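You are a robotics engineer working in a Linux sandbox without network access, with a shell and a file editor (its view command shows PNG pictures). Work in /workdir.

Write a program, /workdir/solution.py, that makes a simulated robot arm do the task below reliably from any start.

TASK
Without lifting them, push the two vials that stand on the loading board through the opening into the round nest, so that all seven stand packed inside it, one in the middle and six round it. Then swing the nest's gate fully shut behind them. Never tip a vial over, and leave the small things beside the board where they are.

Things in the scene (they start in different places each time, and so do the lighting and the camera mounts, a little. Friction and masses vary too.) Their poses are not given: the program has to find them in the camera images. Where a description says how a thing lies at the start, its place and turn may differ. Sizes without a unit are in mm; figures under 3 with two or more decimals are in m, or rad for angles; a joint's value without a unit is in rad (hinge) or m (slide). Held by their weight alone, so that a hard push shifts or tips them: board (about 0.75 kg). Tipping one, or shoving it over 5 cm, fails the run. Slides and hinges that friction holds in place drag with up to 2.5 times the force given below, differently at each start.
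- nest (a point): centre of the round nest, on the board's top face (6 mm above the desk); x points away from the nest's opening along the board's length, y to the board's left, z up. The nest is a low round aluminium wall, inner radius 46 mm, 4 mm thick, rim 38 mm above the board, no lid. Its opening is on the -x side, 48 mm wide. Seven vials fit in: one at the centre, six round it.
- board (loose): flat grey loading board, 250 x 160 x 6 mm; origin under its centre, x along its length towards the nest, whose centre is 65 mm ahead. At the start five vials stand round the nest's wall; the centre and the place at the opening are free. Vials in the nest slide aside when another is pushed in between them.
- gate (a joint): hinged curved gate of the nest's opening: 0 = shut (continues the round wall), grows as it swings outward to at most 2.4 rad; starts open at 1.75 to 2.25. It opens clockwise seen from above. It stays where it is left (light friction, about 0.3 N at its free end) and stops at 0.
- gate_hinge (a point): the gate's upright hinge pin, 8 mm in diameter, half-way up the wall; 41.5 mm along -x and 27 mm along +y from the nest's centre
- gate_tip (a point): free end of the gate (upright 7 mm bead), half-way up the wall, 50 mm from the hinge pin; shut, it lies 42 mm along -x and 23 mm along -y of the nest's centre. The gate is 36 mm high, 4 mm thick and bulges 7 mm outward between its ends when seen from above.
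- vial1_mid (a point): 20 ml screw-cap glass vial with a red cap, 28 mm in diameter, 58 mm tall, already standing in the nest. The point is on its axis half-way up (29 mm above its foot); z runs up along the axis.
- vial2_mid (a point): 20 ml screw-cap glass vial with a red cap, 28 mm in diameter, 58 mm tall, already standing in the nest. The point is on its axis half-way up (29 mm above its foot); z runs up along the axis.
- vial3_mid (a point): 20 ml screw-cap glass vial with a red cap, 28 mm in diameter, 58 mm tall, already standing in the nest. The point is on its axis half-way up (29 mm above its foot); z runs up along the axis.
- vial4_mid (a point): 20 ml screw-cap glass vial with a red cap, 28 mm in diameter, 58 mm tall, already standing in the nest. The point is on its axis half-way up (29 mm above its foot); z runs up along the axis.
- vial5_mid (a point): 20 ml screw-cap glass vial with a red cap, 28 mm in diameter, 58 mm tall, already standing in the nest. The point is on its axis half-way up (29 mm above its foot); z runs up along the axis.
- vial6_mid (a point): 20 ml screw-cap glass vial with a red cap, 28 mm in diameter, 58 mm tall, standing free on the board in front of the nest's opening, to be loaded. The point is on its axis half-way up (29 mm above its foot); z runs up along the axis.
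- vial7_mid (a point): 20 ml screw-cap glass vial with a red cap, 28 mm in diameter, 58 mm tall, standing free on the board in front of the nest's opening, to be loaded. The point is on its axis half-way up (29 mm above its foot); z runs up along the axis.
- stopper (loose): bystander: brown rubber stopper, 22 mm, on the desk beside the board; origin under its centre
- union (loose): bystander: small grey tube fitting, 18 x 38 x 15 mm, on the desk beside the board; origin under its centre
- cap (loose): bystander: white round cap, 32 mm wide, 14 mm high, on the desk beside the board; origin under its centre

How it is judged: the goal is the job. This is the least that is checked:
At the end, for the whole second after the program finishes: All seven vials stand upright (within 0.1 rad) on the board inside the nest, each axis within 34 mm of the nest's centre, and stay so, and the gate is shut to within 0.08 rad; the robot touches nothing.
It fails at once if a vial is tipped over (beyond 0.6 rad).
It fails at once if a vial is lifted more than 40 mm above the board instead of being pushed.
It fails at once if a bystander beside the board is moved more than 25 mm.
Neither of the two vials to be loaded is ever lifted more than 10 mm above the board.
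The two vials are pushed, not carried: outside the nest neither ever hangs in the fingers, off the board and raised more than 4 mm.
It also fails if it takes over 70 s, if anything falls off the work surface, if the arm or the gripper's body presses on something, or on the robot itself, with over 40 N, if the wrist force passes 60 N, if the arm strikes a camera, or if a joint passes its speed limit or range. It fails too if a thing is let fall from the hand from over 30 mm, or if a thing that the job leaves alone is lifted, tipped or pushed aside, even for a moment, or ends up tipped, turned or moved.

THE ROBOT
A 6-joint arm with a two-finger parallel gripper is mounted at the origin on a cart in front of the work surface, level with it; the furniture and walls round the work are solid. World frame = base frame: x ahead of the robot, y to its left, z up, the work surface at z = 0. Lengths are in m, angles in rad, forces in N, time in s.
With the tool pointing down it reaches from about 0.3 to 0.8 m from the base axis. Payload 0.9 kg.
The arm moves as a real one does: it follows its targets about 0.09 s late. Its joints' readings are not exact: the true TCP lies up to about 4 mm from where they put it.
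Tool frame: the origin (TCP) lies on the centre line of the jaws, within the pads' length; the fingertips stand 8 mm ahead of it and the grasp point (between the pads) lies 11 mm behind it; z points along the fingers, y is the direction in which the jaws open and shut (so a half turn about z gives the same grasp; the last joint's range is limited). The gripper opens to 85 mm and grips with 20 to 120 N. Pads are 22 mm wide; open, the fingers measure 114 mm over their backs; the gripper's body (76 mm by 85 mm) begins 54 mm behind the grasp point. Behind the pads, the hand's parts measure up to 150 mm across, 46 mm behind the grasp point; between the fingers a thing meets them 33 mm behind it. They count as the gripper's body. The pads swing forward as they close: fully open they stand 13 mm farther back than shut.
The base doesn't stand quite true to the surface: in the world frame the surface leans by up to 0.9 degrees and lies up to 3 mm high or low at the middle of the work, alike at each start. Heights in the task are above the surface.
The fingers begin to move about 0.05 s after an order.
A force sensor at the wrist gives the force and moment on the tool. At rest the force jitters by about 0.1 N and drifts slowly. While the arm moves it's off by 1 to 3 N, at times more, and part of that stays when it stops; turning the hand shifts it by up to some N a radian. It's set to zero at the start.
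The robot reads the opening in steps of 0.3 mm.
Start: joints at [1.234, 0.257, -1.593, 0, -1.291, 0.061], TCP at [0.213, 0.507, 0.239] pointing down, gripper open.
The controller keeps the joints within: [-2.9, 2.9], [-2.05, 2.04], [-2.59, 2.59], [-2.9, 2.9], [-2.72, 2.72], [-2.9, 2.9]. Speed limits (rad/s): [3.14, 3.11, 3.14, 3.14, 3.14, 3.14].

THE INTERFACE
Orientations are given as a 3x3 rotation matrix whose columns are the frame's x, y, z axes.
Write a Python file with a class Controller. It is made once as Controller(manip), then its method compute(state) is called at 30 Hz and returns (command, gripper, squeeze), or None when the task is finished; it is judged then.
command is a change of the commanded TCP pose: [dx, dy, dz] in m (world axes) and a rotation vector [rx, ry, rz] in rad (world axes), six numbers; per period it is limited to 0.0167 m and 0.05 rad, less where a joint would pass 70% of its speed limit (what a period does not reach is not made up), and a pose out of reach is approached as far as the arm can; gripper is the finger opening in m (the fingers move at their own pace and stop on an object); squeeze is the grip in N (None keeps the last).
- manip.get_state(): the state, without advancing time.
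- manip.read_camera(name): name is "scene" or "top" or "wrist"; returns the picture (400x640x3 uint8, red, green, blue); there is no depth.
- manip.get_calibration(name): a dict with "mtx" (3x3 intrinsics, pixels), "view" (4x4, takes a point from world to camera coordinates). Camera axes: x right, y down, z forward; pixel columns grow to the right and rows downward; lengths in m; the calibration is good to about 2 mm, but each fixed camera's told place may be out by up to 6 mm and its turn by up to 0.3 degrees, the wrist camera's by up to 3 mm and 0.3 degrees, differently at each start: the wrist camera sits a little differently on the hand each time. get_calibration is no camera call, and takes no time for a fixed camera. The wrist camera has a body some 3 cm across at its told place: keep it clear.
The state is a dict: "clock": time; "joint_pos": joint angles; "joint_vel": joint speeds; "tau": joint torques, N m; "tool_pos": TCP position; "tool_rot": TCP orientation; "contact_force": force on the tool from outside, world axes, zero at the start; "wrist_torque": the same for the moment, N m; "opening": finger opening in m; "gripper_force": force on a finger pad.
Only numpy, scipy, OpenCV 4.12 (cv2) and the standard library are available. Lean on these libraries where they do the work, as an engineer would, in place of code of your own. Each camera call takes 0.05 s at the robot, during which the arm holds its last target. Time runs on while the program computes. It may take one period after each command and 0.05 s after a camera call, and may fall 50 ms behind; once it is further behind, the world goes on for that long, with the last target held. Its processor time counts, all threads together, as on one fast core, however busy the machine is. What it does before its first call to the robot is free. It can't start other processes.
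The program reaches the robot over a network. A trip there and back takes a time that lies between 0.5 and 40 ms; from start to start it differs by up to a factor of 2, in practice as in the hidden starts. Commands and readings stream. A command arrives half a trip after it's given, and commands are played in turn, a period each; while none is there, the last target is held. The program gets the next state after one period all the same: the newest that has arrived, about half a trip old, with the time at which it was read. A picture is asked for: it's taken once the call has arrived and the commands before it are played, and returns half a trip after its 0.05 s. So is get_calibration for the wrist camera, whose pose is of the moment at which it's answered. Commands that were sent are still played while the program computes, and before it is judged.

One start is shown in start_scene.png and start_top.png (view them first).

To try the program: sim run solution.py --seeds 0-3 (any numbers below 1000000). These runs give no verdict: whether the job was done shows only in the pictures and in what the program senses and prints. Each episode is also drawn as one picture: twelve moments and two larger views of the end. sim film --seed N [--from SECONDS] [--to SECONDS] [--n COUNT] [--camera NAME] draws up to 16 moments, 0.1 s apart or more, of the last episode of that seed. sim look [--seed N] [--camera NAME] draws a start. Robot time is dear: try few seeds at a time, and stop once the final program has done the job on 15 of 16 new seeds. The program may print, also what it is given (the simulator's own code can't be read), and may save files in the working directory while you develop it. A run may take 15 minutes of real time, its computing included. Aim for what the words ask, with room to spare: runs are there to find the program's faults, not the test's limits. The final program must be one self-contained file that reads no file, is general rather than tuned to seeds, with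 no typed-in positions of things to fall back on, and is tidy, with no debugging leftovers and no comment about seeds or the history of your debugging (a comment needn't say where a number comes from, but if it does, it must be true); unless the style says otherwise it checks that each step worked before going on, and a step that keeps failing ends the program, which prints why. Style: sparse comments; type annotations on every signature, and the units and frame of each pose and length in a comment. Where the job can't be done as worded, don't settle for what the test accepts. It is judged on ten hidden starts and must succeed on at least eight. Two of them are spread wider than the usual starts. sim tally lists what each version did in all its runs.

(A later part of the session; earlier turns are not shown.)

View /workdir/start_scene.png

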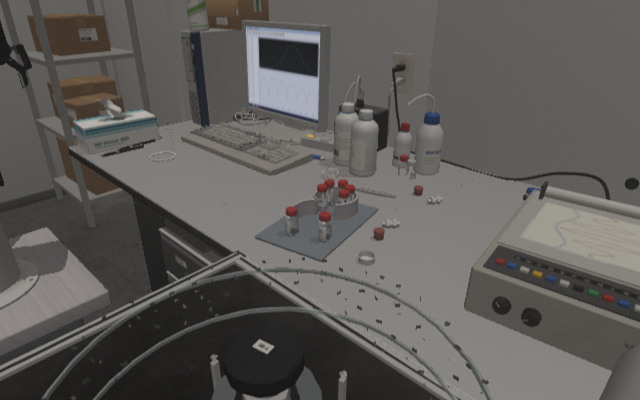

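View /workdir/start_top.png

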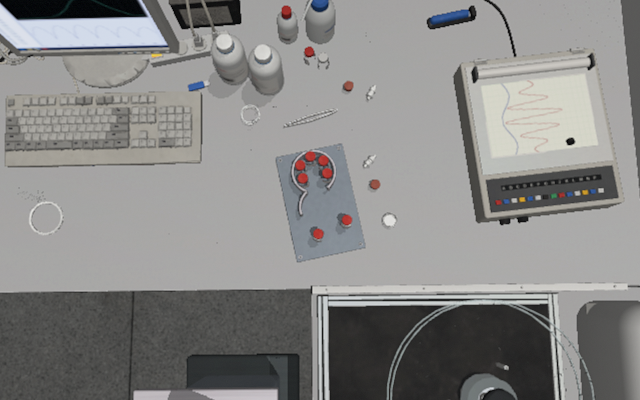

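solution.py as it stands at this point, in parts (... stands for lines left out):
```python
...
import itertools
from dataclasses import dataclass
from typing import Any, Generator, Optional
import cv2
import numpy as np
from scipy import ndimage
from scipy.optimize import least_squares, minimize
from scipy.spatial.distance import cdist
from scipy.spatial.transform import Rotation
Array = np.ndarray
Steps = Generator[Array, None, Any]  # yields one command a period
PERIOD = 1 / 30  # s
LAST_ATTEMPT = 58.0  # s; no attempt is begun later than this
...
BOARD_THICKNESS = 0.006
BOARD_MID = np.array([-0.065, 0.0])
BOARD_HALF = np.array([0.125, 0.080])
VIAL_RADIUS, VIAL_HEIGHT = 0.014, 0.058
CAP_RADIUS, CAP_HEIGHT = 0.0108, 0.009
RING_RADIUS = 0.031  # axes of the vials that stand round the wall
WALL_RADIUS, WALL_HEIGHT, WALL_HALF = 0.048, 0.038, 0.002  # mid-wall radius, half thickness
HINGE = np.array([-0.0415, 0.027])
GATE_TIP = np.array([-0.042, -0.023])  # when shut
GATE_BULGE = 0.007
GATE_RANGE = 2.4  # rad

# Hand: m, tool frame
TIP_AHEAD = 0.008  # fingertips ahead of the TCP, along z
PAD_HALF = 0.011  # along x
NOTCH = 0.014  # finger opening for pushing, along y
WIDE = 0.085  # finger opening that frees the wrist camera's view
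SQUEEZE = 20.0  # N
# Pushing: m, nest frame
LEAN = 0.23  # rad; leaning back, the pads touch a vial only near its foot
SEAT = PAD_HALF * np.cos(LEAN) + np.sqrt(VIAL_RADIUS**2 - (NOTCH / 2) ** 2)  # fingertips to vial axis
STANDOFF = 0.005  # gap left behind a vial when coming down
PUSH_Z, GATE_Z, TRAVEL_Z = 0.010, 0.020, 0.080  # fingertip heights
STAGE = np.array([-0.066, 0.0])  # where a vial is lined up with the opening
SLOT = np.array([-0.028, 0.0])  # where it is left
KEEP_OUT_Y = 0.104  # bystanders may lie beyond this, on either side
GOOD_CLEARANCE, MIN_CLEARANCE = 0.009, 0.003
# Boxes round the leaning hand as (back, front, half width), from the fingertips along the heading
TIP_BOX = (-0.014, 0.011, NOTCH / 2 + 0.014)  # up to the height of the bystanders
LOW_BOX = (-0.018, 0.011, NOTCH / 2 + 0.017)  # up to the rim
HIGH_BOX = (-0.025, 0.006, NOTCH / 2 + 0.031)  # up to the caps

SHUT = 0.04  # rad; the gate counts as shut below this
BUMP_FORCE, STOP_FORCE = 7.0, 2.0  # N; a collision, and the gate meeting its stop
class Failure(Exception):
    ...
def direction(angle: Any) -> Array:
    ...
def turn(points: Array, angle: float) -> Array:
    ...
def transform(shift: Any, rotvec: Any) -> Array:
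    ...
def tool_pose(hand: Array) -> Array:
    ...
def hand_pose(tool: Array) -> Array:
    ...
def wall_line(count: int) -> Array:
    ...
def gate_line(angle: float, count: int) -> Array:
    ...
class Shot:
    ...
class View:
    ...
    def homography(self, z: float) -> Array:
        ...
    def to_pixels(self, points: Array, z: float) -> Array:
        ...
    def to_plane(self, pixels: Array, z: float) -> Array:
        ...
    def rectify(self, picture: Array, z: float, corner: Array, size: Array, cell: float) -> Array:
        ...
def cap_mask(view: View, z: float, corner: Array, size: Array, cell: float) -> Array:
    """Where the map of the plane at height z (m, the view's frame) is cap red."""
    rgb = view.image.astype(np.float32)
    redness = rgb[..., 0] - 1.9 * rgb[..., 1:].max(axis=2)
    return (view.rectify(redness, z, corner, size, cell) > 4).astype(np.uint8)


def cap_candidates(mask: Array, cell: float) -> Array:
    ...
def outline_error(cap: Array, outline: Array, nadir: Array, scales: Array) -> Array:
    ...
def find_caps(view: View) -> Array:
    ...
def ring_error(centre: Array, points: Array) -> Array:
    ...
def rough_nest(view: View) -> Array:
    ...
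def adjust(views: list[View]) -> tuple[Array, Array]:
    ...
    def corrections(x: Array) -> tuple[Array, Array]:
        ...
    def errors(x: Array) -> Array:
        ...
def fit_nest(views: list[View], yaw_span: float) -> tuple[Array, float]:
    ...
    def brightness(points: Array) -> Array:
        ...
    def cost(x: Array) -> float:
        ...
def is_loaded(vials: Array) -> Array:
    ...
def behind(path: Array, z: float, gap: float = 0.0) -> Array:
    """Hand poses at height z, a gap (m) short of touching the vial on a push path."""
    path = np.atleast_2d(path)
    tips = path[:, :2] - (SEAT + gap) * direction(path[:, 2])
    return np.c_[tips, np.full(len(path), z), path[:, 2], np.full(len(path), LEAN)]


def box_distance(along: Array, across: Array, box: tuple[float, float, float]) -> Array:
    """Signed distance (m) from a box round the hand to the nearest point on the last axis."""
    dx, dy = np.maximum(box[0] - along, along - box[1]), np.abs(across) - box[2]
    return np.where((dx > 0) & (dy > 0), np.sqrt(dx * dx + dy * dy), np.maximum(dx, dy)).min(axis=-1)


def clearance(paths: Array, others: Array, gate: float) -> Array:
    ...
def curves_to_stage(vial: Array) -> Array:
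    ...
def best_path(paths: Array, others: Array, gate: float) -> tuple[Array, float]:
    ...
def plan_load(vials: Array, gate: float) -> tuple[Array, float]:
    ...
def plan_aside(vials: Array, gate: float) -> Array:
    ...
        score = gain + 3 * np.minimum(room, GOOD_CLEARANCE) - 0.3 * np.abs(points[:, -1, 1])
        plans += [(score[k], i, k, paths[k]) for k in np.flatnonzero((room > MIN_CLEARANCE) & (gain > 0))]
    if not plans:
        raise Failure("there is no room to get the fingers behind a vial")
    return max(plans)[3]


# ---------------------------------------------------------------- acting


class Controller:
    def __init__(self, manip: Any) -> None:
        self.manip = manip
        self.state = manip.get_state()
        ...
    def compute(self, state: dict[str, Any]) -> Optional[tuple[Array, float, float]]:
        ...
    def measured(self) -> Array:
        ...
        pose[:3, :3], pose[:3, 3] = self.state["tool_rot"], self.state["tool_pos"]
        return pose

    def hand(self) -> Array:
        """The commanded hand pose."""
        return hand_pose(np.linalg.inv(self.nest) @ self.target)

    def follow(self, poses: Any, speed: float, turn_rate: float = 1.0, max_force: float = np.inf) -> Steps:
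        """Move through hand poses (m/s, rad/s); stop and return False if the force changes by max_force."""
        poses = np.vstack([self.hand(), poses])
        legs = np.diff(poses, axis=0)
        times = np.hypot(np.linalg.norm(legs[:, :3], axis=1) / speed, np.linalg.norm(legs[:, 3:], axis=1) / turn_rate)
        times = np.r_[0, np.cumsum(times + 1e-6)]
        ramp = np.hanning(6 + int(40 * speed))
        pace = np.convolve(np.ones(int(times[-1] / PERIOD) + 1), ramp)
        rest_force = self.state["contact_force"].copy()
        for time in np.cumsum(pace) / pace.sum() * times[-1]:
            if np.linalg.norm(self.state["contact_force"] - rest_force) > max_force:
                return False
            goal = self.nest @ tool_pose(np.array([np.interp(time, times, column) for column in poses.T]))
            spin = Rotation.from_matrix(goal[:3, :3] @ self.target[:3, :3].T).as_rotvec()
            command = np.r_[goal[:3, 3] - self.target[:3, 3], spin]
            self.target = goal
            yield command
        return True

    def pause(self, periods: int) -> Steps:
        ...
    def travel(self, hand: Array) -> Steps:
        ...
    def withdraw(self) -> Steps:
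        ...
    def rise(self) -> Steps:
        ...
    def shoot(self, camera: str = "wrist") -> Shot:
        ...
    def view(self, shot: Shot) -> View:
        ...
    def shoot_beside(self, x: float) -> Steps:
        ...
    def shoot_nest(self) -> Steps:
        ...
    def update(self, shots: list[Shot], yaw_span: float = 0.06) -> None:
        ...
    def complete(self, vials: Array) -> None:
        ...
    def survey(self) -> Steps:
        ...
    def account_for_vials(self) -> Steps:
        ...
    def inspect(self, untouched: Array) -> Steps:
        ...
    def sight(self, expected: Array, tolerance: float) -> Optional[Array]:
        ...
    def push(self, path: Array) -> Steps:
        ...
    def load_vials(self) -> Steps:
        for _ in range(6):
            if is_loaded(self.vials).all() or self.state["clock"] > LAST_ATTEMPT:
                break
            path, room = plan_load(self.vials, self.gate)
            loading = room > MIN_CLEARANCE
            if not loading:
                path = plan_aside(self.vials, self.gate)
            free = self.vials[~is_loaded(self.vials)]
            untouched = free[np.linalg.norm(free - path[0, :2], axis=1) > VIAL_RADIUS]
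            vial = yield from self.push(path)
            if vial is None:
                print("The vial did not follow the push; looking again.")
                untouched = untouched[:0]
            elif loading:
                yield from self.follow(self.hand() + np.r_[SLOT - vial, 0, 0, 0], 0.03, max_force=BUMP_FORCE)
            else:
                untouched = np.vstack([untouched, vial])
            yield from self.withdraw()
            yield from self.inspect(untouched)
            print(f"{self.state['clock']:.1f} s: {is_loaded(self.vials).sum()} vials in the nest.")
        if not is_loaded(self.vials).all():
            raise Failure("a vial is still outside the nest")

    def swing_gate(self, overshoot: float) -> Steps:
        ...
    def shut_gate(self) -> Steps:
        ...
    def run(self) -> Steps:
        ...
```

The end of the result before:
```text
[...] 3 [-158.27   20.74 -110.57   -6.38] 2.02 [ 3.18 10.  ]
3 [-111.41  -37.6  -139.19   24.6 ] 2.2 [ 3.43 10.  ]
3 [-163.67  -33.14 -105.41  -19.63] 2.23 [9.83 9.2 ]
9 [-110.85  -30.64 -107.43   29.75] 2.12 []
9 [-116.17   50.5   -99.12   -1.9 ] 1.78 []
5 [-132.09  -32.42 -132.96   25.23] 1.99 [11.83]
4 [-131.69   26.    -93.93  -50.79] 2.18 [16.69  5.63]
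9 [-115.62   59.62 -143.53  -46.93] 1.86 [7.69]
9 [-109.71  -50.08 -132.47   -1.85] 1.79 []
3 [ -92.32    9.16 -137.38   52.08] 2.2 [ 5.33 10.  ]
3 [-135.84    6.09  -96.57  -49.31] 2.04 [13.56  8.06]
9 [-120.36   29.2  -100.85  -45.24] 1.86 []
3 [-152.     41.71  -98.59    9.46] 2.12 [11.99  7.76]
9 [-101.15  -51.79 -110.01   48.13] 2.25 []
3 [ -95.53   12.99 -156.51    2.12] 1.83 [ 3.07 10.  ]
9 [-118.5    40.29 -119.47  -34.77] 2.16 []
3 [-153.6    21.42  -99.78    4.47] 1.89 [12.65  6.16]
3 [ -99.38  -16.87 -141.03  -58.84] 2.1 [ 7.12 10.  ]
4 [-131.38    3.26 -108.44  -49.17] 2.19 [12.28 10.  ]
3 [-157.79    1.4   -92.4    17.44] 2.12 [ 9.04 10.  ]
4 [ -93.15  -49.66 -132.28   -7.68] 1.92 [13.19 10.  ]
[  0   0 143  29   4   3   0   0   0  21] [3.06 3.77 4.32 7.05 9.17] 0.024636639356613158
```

```bash
cd /workdir; for s in $(seq 34 89); do sim look --seed $s --camera top; done | awk '{print $2}' >> looks.txt
cat > off2.py <<'E'
import numpy as np,cv2,solution as S,pickle
np.set_printoptions(precision=2,suppress=True,linewidth=150)
c=np.load('d/top0.npz');P=np.linalg.inv(c['V']);O=[]
for k,f in enumerate(open('looks.txt')):
    im=cv2.imread(f.strip())[...,::-1].copy()
    try:
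        n=S.rough_nest(S.View(im,c['K'],P))
        v=S.View(im,c['K'],np.linalg.inv(n)@P)
        d,g=S.fit_nest([v],.35);n=n@d;v=S.View(im,c['K'],np.linalg.inv(n)@P)
    except S.Failure as e: print(k+10,e);continue
    co=np.array([-.2,-.09]);C=co+.001*S.cap_candidates(S.cap_mask(v,.058,co,np.array([.26,.18]),.001),.001)
    F=C[~S.is_loaded(C)];I=C[S.is_loaded(C)]
    print(k+10,n[:2,3],'yaw %.2f dyaw %.2f g %.2f'%(np.arctan2(n[1,0],n[0,0]),d[1,0],g),(F.ravel()*1e3).round(),round(np.linalg.norm(F[0]-F[-1])*1e3),round(S.cdist(F,S.gate_line(g,9)).min()*1e3),np.sort(np.degrees(np.arctan2(I[:,1],I[:,0])).round()))
    if len(F)==2:O.append((k+10,np.vstack([I,F]),g))
pickle.dump(O,open('d/starts.pkl','wb'))
E
python3 off2.py
```

```text
10 [ 0.57 -0.15] yaw -0.28 dyaw 0.00 g 1.97 [-154.  -32. -103.    7.] 64 43 [-113.  -57.    0.   57.  116.]
11 [ 0.58 -0.17] yaw -0.41 dyaw -0.00 g 1.83 [-126.  -18. -139.   35.] 55 49 [-115.  -57.   -2.   56.  115.]
12 [ 0.61 -0.1 ] yaw -0.31 dyaw 0.01 g 1.88 [-111.   -2. -143.   43.] 55 50 [-114.  -57.   -1.   56.  117.]
13 [ 0.62 -0.16] yaw -0.17 dyaw 0.04 g 1.81 [-148.  -37. -140.   37.] 75 50 [-117.  -61.   -0.   57.  115.]
14 [ 0.59 -0.3 ] yaw 0.31 dyaw 0.02 g 2.07 [-156.  -28. -139.   41.] 71 55 [-114.  -56.    0.   57.  112.]
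15 [ 0.6 -0.2] yaw -0.36 dyaw 0.08 g 2.06 [ -99.  -38. -145.   16.] 71 69 [-115.  -59.   -2.   57.  115.]
16 [ 0.62 -0.15] yaw -0.14 dyaw 0.00 g 2.04 [-117.  -43. -115.   12.] 55 48 [-115.  -58.    1.   57.  117.]
17 [ 0.63 -0.17] yaw -0.08 dyaw -0.02 g 1.91 [-117.  -38. -132.   51.] 90 44 [-118.  -61.   -2.   58.  116.]
18 [ 0.61 -0.14] yaw -0.36 dyaw -0.04 g 2.18 [-143.  -48. -148.   11.] 60 79 [-113.  -55.    1.   58.  116.]
19 [ 0.59 -0.2 ] yaw -0.35 dyaw -0.00 g 1.88 [-112.  -45. -130.   43.] 90 41 [-116.  -57.    0.   57.  114.]
20 [ 0.55 -0.28] yaw 0.04 dyaw 0.06 g 1.96 [-111.  -30. -150.   20.] 64 68 [-116.  -59.   -1.   57.  115.]
21 [ 0.57 -0.08] yaw -0.37 dyaw -0.01 g 2.04 [-129.  -31. -158.   51.] 87 72 [-114.  -58.    0.   56.  114.]
22 [ 0.61 -0.21] yaw 0.09 dyaw 0.00 g 1.96 [-108.  -39. -134.   18.] 63 55 [-115.  -59.   -1.   58.  114.]
23 [ 0.62 -0.12] yaw -0.36 dyaw -0.02 g 2.06 [-138.   -7. -125.   47.] 56 40 [-113.  -57.   -3.   57.  116.]
24 [ 0.56 -0.25] yaw 0.00 dyaw 0.02 g 2.07 [-135.  -35. -123.   27.] 63 45 [-117.  -60.    0.   58.  114.]
25 [ 0.57 -0.31] yaw -0.14 dyaw 0.01 g 1.73 [-102.  -19. -146.   19.] 58 55 [-117.  -58.   -2.   58.  116.]
26 [ 0.59 -0.2 ] yaw 0.15 dyaw 0.01 g 2.14 [-157.  -30. -147.   52.] 83 64 [-113.  -57.   -1.   58.  115.]
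27 [ 0.58 -0.22] yaw -0.20 dyaw -0.01 g 2.16 [-120.  -25. -137.   41.] 68 56 [-113.  -57.    0.   57.  116.]
28 [ 0.6  -0.16] yaw -0.36 dyaw 0.00 g 1.80 [ -82.  -32. -156.    4.] 82 71 [-116.  -58.   -0.   56.  115.]
29 [ 0.57 -0.21] yaw -0.20 dyaw 0.00 g 1.81 [-161.  -38. -135.   34.] 77 45 [-117.  -59.   -0.   58.  117.]
30 [ 0.58 -0.22] yaw 0.03 dyaw -0.03 g 2.10 [-138.  -41. -139.   16.] 57 66 [-113.  -56.    1.   58.  114.]
31 [ 0.56 -0.29] yaw -0.05 dyaw 0.00 g 2.06 [-134.   -7. -128.   49.] 56 43 [-115.  -59.    0.   58.  117.]
32 [ 0.58 -0.2 ] yaw -0.15 dyaw 0.01 g 2.10 [-104.  -36. -153.   28.] 81 73 [-114.  -60.   -1.   57.  114.]
33 [ 0.55 -0.11] yaw -0.21 dyaw 0.03 g 2.02 [-131.  -11. -136.   54.] 66 50 [-116.  -58.   -1.   57.  115.]
34 [ 0.61 -0.17] yaw 0.14 dyaw 0.02 g 2.01 [-131.   -3. -154.   46.] 55 68 [-118.  -60.    0.   57.  114.]
35 [ 0.59 -0.21] yaw 0.34 dyaw 0.05 g 1.80 [-116.  -40. -159.    6.] 63 76 [-116.  -58.   -3.   56.  117.]
36 [ 0.58 -0.21] yaw -0.09 dyaw -0.01 g 2.08 [-138.  -36. -162.   40.] 79 78 [-113.  -57.   -1.   58.  115.]
37 [ 0.6  -0.14] yaw 0.13 dyaw -0.01 g 1.91 [ -99.   -9. -136.   38.] 61 48 [-115.  -59.   -1.   58.  115.]
38 [ 0.55 -0.24] yaw 0.10 dyaw 0.03 g 2.25 [-130.  -12. -144.   49.] 62 64 [-115.  -58.   -1.   56.  115.]
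39 [ 0.62 -0.12] yaw -0.16 dyaw -0.02 g 2.02 [-136.  -35. -131.   36.] 71 46 [-115.  -56.   -2.   58.  115.]
40 [ 0.6  -0.21] yaw -0.39 dyaw 0.01 g 2.10 [-107.  -49. -157.   16.] 82 81 [-115.  -56.   -1.   56.  114.]
41 the top camera shows no nest with five vials
42 [ 0.61 -0.23] yaw 0.11 dyaw 0.01 g 1.77 [-129.  -48. -115.    8.] 57 38 [-115.  -58.   -1.   57.  113.]
43 [ 0.6  -0.22] yaw 0.28 dyaw 0.02 g 2.04 [-116.  -39. -120.   17.] 56 48 [-116.  -57.   -0.   58.  115.]
44 [ 0.57 -0.16] yaw 0.38 dyaw -0.00 g 1.83 [-125.  -46. -125.   45.] 91 36 [-115.  -58.    0.   58.  114.]
45 [ 0.58 -0.18] yaw 0.24 dyaw -0.04 g 1.99 [-111.  -43. -132.   48.] 94 46 [-117.  -57.    1.   58.  115.]
46 [ 0.61 -0.29] yaw 0.10 dyaw 0.03 g 2.22 [-134.  -51. -150.   46.] 98 70 [-114.  -59.    1.   58.  115.]
47 [ 0.6  -0.26] yaw -0.30 dyaw -0.02 g 2.25 [-125.  -26. -161.   30.] 66 86 [-118.  -57.   -0.   59.  117.]
48 [ 0.61 -0.23] yaw 0.15 dyaw -0.01 g 2.04 [-157.  -38. -101.  -34.] 57 85 [-114.  -56.    0.   57.  114.]
49 [ 0.57 -0.26] yaw 0.05 dyaw -0.01 g 2.07 [-151.  -43. -123.    9.] 59 57 [-114.  -57.    1.   58.  114.]
50 [ 0.56 -0.1 ] yaw 0.34 dyaw -0.01 g 1.85 [-139.  -17. -136.   46.] 63 47 [-115.  -59.   -2.   59.  116.]
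51 [ 0.59 -0.32] yaw -0.26 dyaw 0.03 g 2.14 [-159.  -30. -134.   19.] 55 62 [-114.  -58.   -2.   57.  115.]
52 [ 0.6  -0.24] yaw -0.41 dyaw -0.01 g 2.01 [-100.  -12. -155.   24.] 66 62 [-113.  -57.    0.   57.  114.]
53 [ 0.6  -0.13] yaw 0.31 dyaw -0.01 g 1.78 [-107.  -29. -132.   30.] 64 42 [-116.  -58.   -0.   57.  114.]
54 [ 0.56 -0.18] yaw 0.04 dyaw -0.01 g 1.75 [-121.  -21. -135.   30.] 52 45 [-112.  -56.   -0.   55.  114.]
55 [ 0.57 -0.19] yaw -0.21 dyaw 0.01 g 2.01 [-146.  -31. -137.   51.] 82 51 [-114.  -57.   -3.   56.  115.]
56 [ 0.6  -0.17] yaw 0.19 dyaw -0.01 g 2.00 [-104.  -48. -108.   12.] 59 42 [-116.  -60.    1.   58.  116.]
57 [ 0.55 -0.18] yaw -0.15 dyaw 0.02 g 1.93 [-124.  -50. -121.   21.] 71 40 [-113.  -57.   -0.   56.  115.]
58 [ 0.59 -0.12] yaw -0.25 dyaw 0.00 g 2.16 [ -95.   -3. -159.   50.] 84 60 [-116.  -58.   -2.   56.  116.]
59 [ 0.58 -0.21] yaw -0.09 dyaw 0.01 g 1.84 [-139.  -16. -121.   47.] 66 32 [-116.  -59.   -1.   54.  116.]
60 [ 0.62 -0.22] yaw 0.37 dyaw -0.00 g 2.19 [-122.  -46. -123.   36.] 81 46 [-116.  -59.    1.   59.  115.]
61 [ 0.59 -0.18] yaw 0.17 dyaw 0.02 g 1.97 [-121.  -13. -151.   46.] 66 63 [-115.  -59.   -2.   58.  114.]
62 [ 0.59 -0.19] yaw -0.19 dyaw 0.00 g 2.10 [-141.  -37. -127.   49.] 87 43 [-115.  -57.   -2.   58.  114.]
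63 [ 0.56 -0.21] yaw -0.01 dyaw 0.04 g 1.83 [-131.  -17. -134.   41.] 58 44 [-114.  -58.   -1.   56.  115.]
64 [ 0.54 -0.26] yaw -0.17 dyaw -0.00 g 2.17 [-139.  -35. -129.   34.] 69 52 [-115.  -56.    1.   59.  116.]
65 [ 0.58 -0.22] yaw -0.22 dyaw 0.00 g 2.23 [-116.  -42. -129.   24.] 67 59 [-115.  -57.   -1.   59.  115.]
66 [ 0.56 -0.15] yaw 0.08 dyaw -0.00 g 1.96 [ -96.  -43. -151.  -30.] 56 89 [-114.  -57.   -1.   57.  115.]
67 [ 0.6  -0.19] yaw -0.20 dyaw -0.03 g 2.02 [-130.  -25. -137.   46.] 72 50 [-115.  -57.    2.   57.  116.]
68 [ 0.58 -0.1 ] yaw 0.04 dyaw -0.05 g 2.20 [-148.  -28. -119.   18.] 54 54 [-115.  -56.   -0.   58.  115.]
69 [ 0.59 -0.1 ] yaw 0.18 dyaw 0.03 g 1.97 [-122.  -42. -139.   27.] 71 56 [-115.  -57.   -3.   57.  114.]
70 [ 0.57 -0.12] yaw 0.33 dyaw 0.00 g 2.11 [-127.  -44. -153.   24.] 73 75 [-115.  -60.   -3.   56.  116.]
71 [ 0.57 -0.08] yaw 0.08 dyaw -0.03 g 1.84 [ -96.  -25. -138.   26.] 66 51 [-116.  -57.    0.   58.  116.]
72 [ 0.58 -0.24] yaw -0.33 dyaw 0.02 g 2.09 [-141.  -49. -140.   13.] 62 68 [-116.  -57.   -0.   57.  115.]
73 [ 0.58 -0.28] yaw 0.36 dyaw 0.03 g 1.81 [-135.  -27. -150.   33.] 61 61 [-116.  -58.   -2.   56.  116.]
74 [ 0.61 -0.26] yaw 0.14 dyaw -0.01 g 2.06 [-134.  -25. -144.   41.] 66 60 [-117.  -58.    1.   56.  114.]
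75 [ 0.54 -0.18] yaw 0.12 dyaw -0.02 g 2.21 [-147.  -51. -144.   34.] 85 66 [-113.  -58.   -1.   57.  114.]
76 [ 0.63 -0.15] yaw 0.17 dyaw 0.05 g 1.80 [-150.  -38. -155.   30.] 67 65 [-117.  -61.   -2.   58.  117.]
77 [ 0.63 -0.24] yaw -0.14 dyaw 0.01 g 1.88 [-102.  -33. -130.   15.] 56 49 [-117.  -59.    1.   58.  115.]
78 [ 0.57 -0.11] yaw 0.25 dyaw -0.00 g 1.95 [-147.  -50. -161.   37.] 88 74 [-117.  -60.   -0.   58.  116.]
79 the top camera shows no nest with five vials
80 [ 0.61 -0.14] yaw 0.06 dyaw -0.02 g 2.04 [-105.  -45. -145.   49.] 102 59 [-114.  -58.   -2.   58.  116.]
81 [ 0.57 -0.21] yaw 0.07 dyaw -0.01 g 1.92 [-147.  -49. -130.    4.] 56 58 [-114.  -56.   -0.   59.  115.]
82 [ 0.62 -0.1 ] yaw 0.36 dyaw -0.00 g 1.94 [-107.  -23. -149.   21.] 61 66 [-116.  -60.   -2.   59.  116.]
83 [ 0.62 -0.28] yaw -0.15 dyaw 0.01 g 1.97 [-154.  -27. -150.   29.] 56 65 [-118.  -59.   -1.   58.  115.]
84 [ 0.57 -0.2 ] yaw 0.28 dyaw 0.04 g 1.88 [-158.  -49. -154.   15.] 64 70 [-115.  -59.   -2.   55.  114.]
85 [ 0.56 -0.13] yaw -0.04 dyaw -0.03 g 2.18 [-120.  -22. -129.   31.] 55 53 [-115.  -59.    1.   57.  115.]
86 [ 0.61 -0.3 ] yaw -0.13 dyaw -0.01 g 1.96 [-155.  -38. -122.    8.] 56 51 [-118.  -59.    1.   58.  114.]
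87 [ 0.64 -0.19] yaw -0.04 dyaw -0.01 g 1.95 [-149.  -20. -145.   39.] 59 58 [-118.  -61.    0.   59.  118.]
88 [ 0.59 -0.24] yaw 0.11 dyaw -0.02 g 2.07 [-134.  -50. -129.   38.] 89 46 [-114.  -57.    1.   59.  116.]
89 [ 0.58 -0.25] yaw -0.40 dyaw -0.03 g 2.01 [-120.  -36. -139.   18.] 58 61 [-115.  -58.    1.   58.  113.]
```

```bash
cd /workdir; cat > off3.py <<'E'
import numpy as np,cv2,solution as S
F=[f.strip() for f in open('looks.txt')];o=[]
for s in (41,79):
    im=cv2.imread(F[s-10]);c=im[130:270,220:360];r=c.astype('f4')
    print(c.reshape(-1,3)[np.argsort(-(r[...,2]-r[...,1]).ravel())[[10,100,300]]])
    m=((r[...,2]-1.9*r[...,:2].max(2))>4).astype('u1')*255
    o.append(cv2.resize(np.hstack([c,np.dstack([m]*3)]),None,fx=4,fy=4,interpolation=0))
cv2.imwrite('m.png',np.vstack(o))
E
python3 off3.py
```

View /workdir/m.png

```text
[[ 71  73 172]
 [ 78  78 170]
 [ 91  90 165]]
[[ 61  61 151]
 [ 75  75 148]
 [ 79  79 146]]
```

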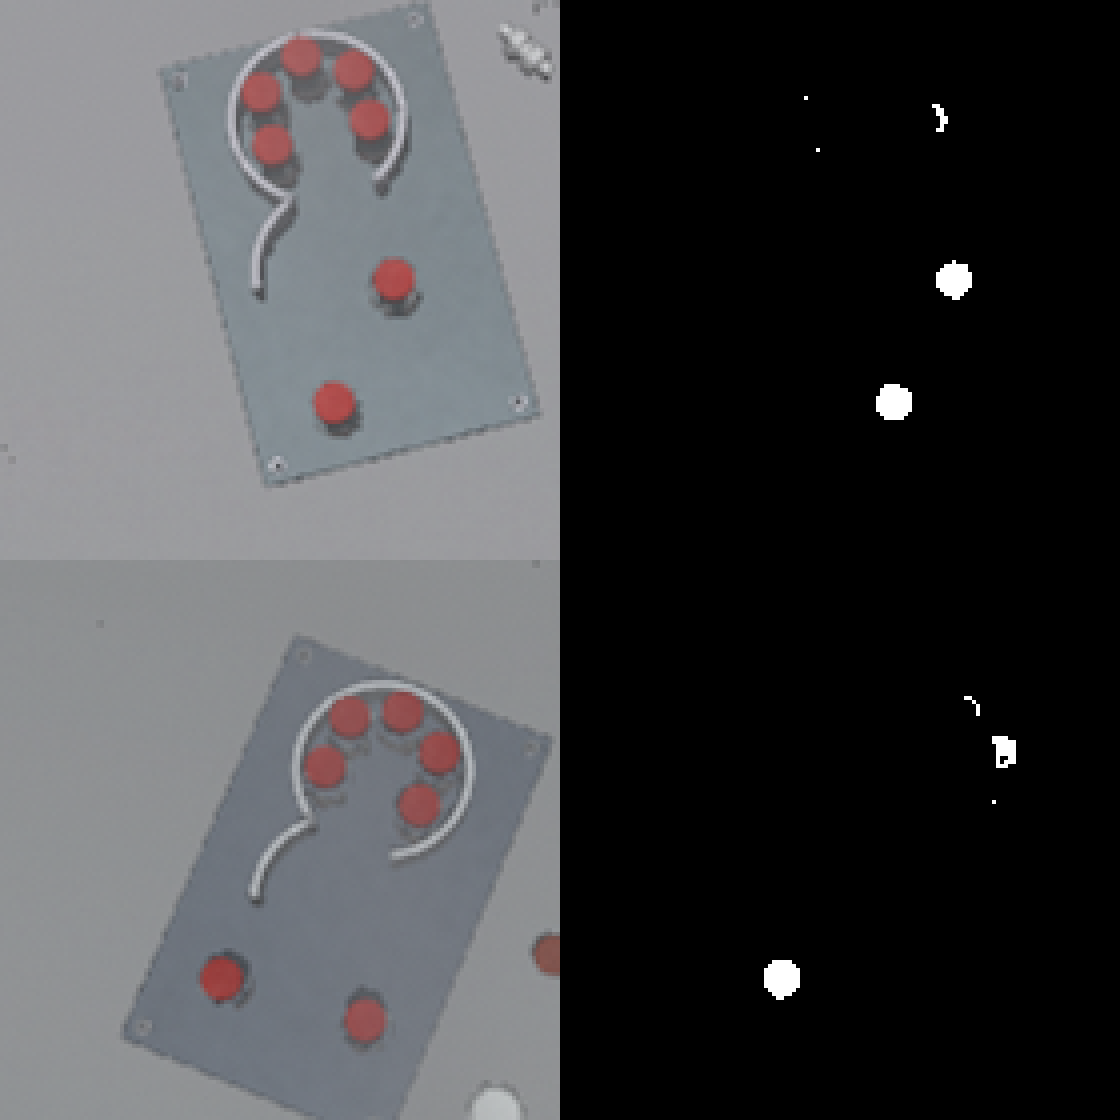

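```bash
cd /workdir; cat > ed.py <<'E'
import re
s=open('solution.py').read()
def rep(a,b):
    global s
    assert s.count(a)==1,a
    s=s.replace(a,b)
rep('''    redness = rgb[..., 0] - 1.9 * rgb[..., 1:].max(axis=2)
    return (view.rectify(redness, z, corner, size, cell) > 4).astype(np.uint8)
''','''    redness = rgb[..., 0] - np.maximum(rgb[..., 1], rgb[..., 2])  # white glare cancels out
    floor = np.maximum(0.35 * cv2.dilate(redness, np.ones((5, 5))), 6 + 0.18 * rgb[..., 0])
    return (view.rectify(redness - floor, z, corner, size, cell) > 0).astype(np.uint8)
''')
a=s.index('def box_distance');b=s.index('# ---------------------------------------------------------------- acting')
s=s[:a]+'''def hand_room(paths: Array, points: Array, box: tuple[float, float, float]) -> Array:
    """Least signed distance (m) along each push path from a box round the hand to points (m, nest frame)."""
    x, y, heading = np.moveaxis(paths, -1, 0).astype(np.float32)
    c, s = np.cos(heading), np.sin(heading)
    px, py = points.T.astype(np.float32)[..., None, None]
    along = c * (px - x) + s * (py - y) + np.float32(SEAT)
    dx = np.maximum(box[0] - along, along - box[1])
    dy = np.abs(c * (py - y) - s * (px - x)) - box[2]
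    return np.where((dx > 0) & (dy > 0), np.sqrt(dx * dx + dy * dy), np.maximum(dx, dy)).min(axis=(0, 2))


def vial_room(paths: Array, points: Array) -> Array:
    """Least distance (m) along each push path from the vial's side to points (m, nest frame)."""
    return cdist(points, paths[..., :2].reshape(-1, 2)).min(axis=0).reshape(len(paths), -1).min(axis=1) - VIAL_RADIUS


def clearance(paths: Array, others: Array, gate: float) -> Array:
    """Least room (m) that hand and vial have along each push path; others are vial axes, nest frame."""
    landing = paths[:, :1].copy()
    landing[..., :2] -= STANDOFF * direction(landing[..., 2])
    sweeps = np.concatenate([landing, paths], axis=1)
    walls = np.vstack([wall_line(31)[[0, 1, 2, 3, 4, 6, -2]], gate_line(gate, 7)])
    others = others[others[:, 0] < 0]
    y, heading = sweeps[..., 1], sweeps[..., 2]
    sideways = np.abs(y + np.sin(heading) * (TIP_BOX[0] - SEAT)) + np.abs(np.cos(heading)) * TIP_BOX[2]
    return np.min([
        hand_room(sweeps, walls, LOW_BOX) - BEAD_RADIUS,
        hand_room(sweeps, others, LOW_BOX) - VIAL_RADIUS,
        hand_room(sweeps, others, HIGH_BOX) - CAP_RADIUS,
        vial_room(paths, walls) - BEAD_RADIUS,
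        vial_room(paths, others) - VIAL_RADIUS,
        BOARD_HALF[1] + OVERHANG - sideways.max(axis=1),
        (BOARD_HALF - VIAL_RADIUS / 2 - np.abs(paths[..., :2] - BOARD_MID)).min(axis=(1, 2)),
    ], axis=0)


def curves_to_stage(vial: Array) -> Array:
    """Candidate push paths (Bezier curves) from a vial's axis (m, nest frame) to the opening."""
    span = STAGE - vial
    choices = itertools.product(np.arctan2(span[1], span[0]) + np.linspace(-1.4, 1.4, 13), (-0.25, 0, 0.25),
                                (-0.5, -0.25, 0, 0.25, 0.5), (0.2, 0.55), (0.2, 0.55))
    outset, skew, arrival, lead, tail = np.array(list(choices)).T[..., None]
    p1 = vial + np.linalg.norm(span) * lead[..., None] * direction(outset)
    p2 = STAGE - np.linalg.norm(span) * tail[..., None] * direction(arrival)
    t = np.linspace(0, 1, 21)[:, None]
    points = (1 - t) ** 3 * vial + 3 * t * (1 - t) ** 2 * p1 + 3 * t**2 * (1 - t) * p2 + t**3 * STAGE
    tangent = (1 - t) ** 2 * (p1 - vial) + 2 * t * (1 - t) * (p2 - p1) + t**2 * (STAGE - p2)
    heading = np.arctan2(tangent[..., 1], tangent[..., 0]) + skew * (1 - t.T**2) - 0.3 * arrival * t.T**2
    smooth = (np.abs(np.diff(heading)).max(axis=1) < 0.4) & (np.abs(heading).max(axis=1) < MAX_HEADING)
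    return np.dstack([points, heading])[smooth]


def best_path(paths: Array, others: Array, gate: float) -> tuple[Array, float]:
    """The push path that best trades room against length and turning, and its room (m)."""
    room = clearance(paths, others, gate)
    entries = np.linspace(paths[:, -1], np.r_[SLOT, 0], 4, axis=1)
    room = np.minimum(room, hand_room(entries, others, HIGH_BOX) - CAP_RADIUS)
    steps = np.diff(np.concatenate([paths, entries], axis=1), axis=1)
    effort = np.linalg.norm(steps[..., :2], axis=2).sum(axis=1) + 0.04 * np.abs(steps[..., 2]).sum(axis=1)
    effort += 0.1 * np.abs(paths[:, -1, 2])  # prefer to arrive square to the opening
    best = np.argmax(np.minimum(room, GOOD_CLEARANCE) - 0.02 * effort)
    return paths[best], float(room[best])


def plan_load(vials: Array, gate: float) -> tuple[Array, float]:
    """Push path to the opening for the vial that is best loaded next, and its room (m)."""
    plans = []
    for i in np.flatnonzero(~is_loaded(vials)):
        x, y = vials[i]
        if x > STAGE[0] - 0.008 and abs(y) < 0.018:  # already in the opening
            heading = np.clip(np.arctan2(-y, -x), -0.2, 0.2)
            return np.array([[x, y, heading], [x + 0.002, y, heading]]), GOOD_CLEARANCE
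        paths = curves_to_stage(vials[i])
        if len(paths):
            path, room = best_path(paths, np.delete(vials, i, axis=0), gate)
            plans.append((min(room, GOOD_CLEARANCE) + 0.002 * x, i, path, room))
    if not plans:
        raise Failure("no push leads from the vials to the opening")
    return max(plans)[2:]


def plan_aside(vials: Array, gate: float) -> tuple[Array, float]:
    """A straight push path that makes room for loading, and the least room (m) of it and the loading."""
    plans = []
    for i in np.flatnonzero(~is_loaded(vials)):
        for heading, length in itertools.product(np.linspace(-MAX_HEADING, MAX_HEADING, 13), (0.02, 0.04)):
            moved = vials.copy()
            moved[i] += length * direction(heading)
            path = np.linspace(np.r_[vials[i], heading], np.r_[moved[i], heading], 9)
            room = clearance(path[None], np.delete(vials, i, axis=0), gate)[0]
            if room > 0 and moved[i, 0] < STAGE[0] - 0.015:
                room = min(room, plan_load(moved, gate)[1], GOOD_CLEARANCE)
                plans.append((room - 0.02 * abs(moved[i, 1]), len(plans), path, room))
    return max(plans)[2:] if plans else (np.empty((0, 3)), -np.inf)


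def plan_push(vials: Array, gate: float) -> tuple[Array, bool]:
    """The next push path, and whether it leads to the opening rather than aside."""
    path, room = plan_load(vials, gate)
    if room < MIN_CLEARANCE:
        detour, detour_room = plan_aside(vials, gate)
        if detour_room > max(room + 0.001, 0):
            return detour, False
    if room < 0:
        raise Failure("there is no room to get the fingers behind a vial")
    return path, True


'''+s[b:]
rep('''            path, room = plan_load(self.vials, self.gate)
            loading = room > MIN_CLEARANCE
            if not loading:
                path = plan_aside(self.vials, self.gate)
''','''            path, loading = plan_push(self.vials, self.gate)
''')
rep('''                yield from self.follow(self.hand() + np.r_[SLOT - vial, 0, 0, 0], 0.03, max_force=BUMP_FORCE)
''','''                aim = np.r_[SLOT + self.notch() - vial, 0]  # allows for where the vial really sits
                entry = np.linspace(np.r_[self.notch(), path[-1, 2]], aim, 8)
                yield from self.follow(behind(entry, PUSH_Z), 0.03, max_force=BUMP_FORCE)
''')
rep('''    def follow(''','''    def notch(self) -> Array:
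        """Axis (m, nest frame) of a vial seated between the fingers at the commanded pose."""
        hand = self.hand()
        return hand[:2] + SEAT * direction(hand[3])

    def follow(''')
rep("KEEP_OUT_Y = 0.104  # bystanders may lie beyond this, on either side","OVERHANG = 0.024  # how far the fingers may pass the board's sides, where bystanders lie\nMAX_HEADING = 2.1  # rad; keeps the last joint within its range")
rep("GATE_BULGE = 0.007","GATE_BULGE, BEAD_RADIUS = 0.007, 0.0035")
open('solution.py','w').write(s)
E
python3 ed.py; python3 off2.py | grep -E "^(41|79) |camera|clearly"
cat > off4.py <<'E'
import pickle,time,numpy as np,solution as S
np.set_printoptions(precision=1,suppress=True,linewidth=150)
def sim(v,g):
    v=v.copy();rooms=[];n=0;H=[]
    try:
      while not S.is_loaded(v).all() and n<5:
        n+=1
        p,l=S.plan_push(v,g);i=S.cdist([p[0,:2]],v).argmin()
        rooms.append(S.clearance(p[None],np.delete(v,i,0),g)[0]);H.append(p[[0,-1],2])
        v[i]=S.SLOT if l else p[-1,:2]
    except S.Failure: n=9
    return n,np.array(rooms)*1e3,np.array(H).ravel()
t0=time.time();R=[]
for s,v,g in pickle.load(open('d/starts.pkl','rb')):
    n,r,H=sim(v,g);R.append(n)
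    if n>2 or r.min()<5:print(s,n,v[5:].ravel()*1e3,round(g,2),r,H)
print(np.bincount(R),(time.time()-t0)/len(R))
rng=np.random.default_rng(0);ring=.031*S.direction(np.radians([0,58,-58,115,-115]));R=[]
while len(R)<300:
    g=rng.uniform(1.75,2.25);f=np.c_[rng.uniform(-.168,-.085,2),rng.uniform(-.056,.056,2)]
    if np.linalg.norm(f[0]-f[1])<.054 or S.cdist(f,S.gate_line(g,9)).min()<.032:continue
    n,r,H=sim(np.vstack([ring,f]),g);R.append(n)
    if n>3:print(n,f.ravel()*1e3,round(g,2),r)
print(np.bincount(R))
E
python3 off4.py
```

```text
41 [ 0.61 -0.21] yaw 0.23 dyaw 0.01 g 2.16 [-100.  -18. -156.   29.] 73 74 [-114.  -58.    0.   57.  115.]
79 [ 0.56 -0.25] yaw -0.40 dyaw -0.01 g 1.82 [-131.  -43. -139.   37.] 80 49 [-116.  -57.    1.   56.  114.]
12 2 [-110.5   -2.  -143.2   42.6] 1.88 [4.8 6.2] [ 0.5 -0.2 -0.5  0. ]
22 2 [-108.1  -39.5 -133.9   17.8] 1.96 [ 2.4 10. ] [-0.2  0.2 -0.   0. ]
48 2 [-156.5  -37.5 -100.4  -33.7] 2.03 [ 3.4 10. ] [1.3 0.  0.1 0. ]
53 3 [-106.9  -29.  -131.6   30.5] 1.78 [9.1 9.2 6.3] [ 0.7  0.7  0.4  0.4 -1.4  0. ]
54 2 [-120.4  -20.3 -134.2   30.1] 1.77 [4. 6.] [ 0.4  0.3 -0.4  0. ]
77 9 [-101.5  -33.1 -129.6   14.8] 1.87 [] []
85 2 [-119.8  -22.4 -129.4   31.7] 2.18 [ 2.8 10. ] [ 0.4  0.3 -0.2  0. ]
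89 2 [-119.4  -36.7 -139.2   18. ] 2.0 [ 4.5 10. ] [0.2 0.3 0.  0. ]
[ 0  0 78  1  0  0  0  0  0  1] 0.04074051678180694
4 [-124.3  -31.1 -129.5   28.7] 2.12 [12.7  7.1  6.8  6.9]
9 [-108.7  -28.6 -105.2   27.8] 2.12 []
[  0   0 266  32   1   0   0   0   0   1]
```

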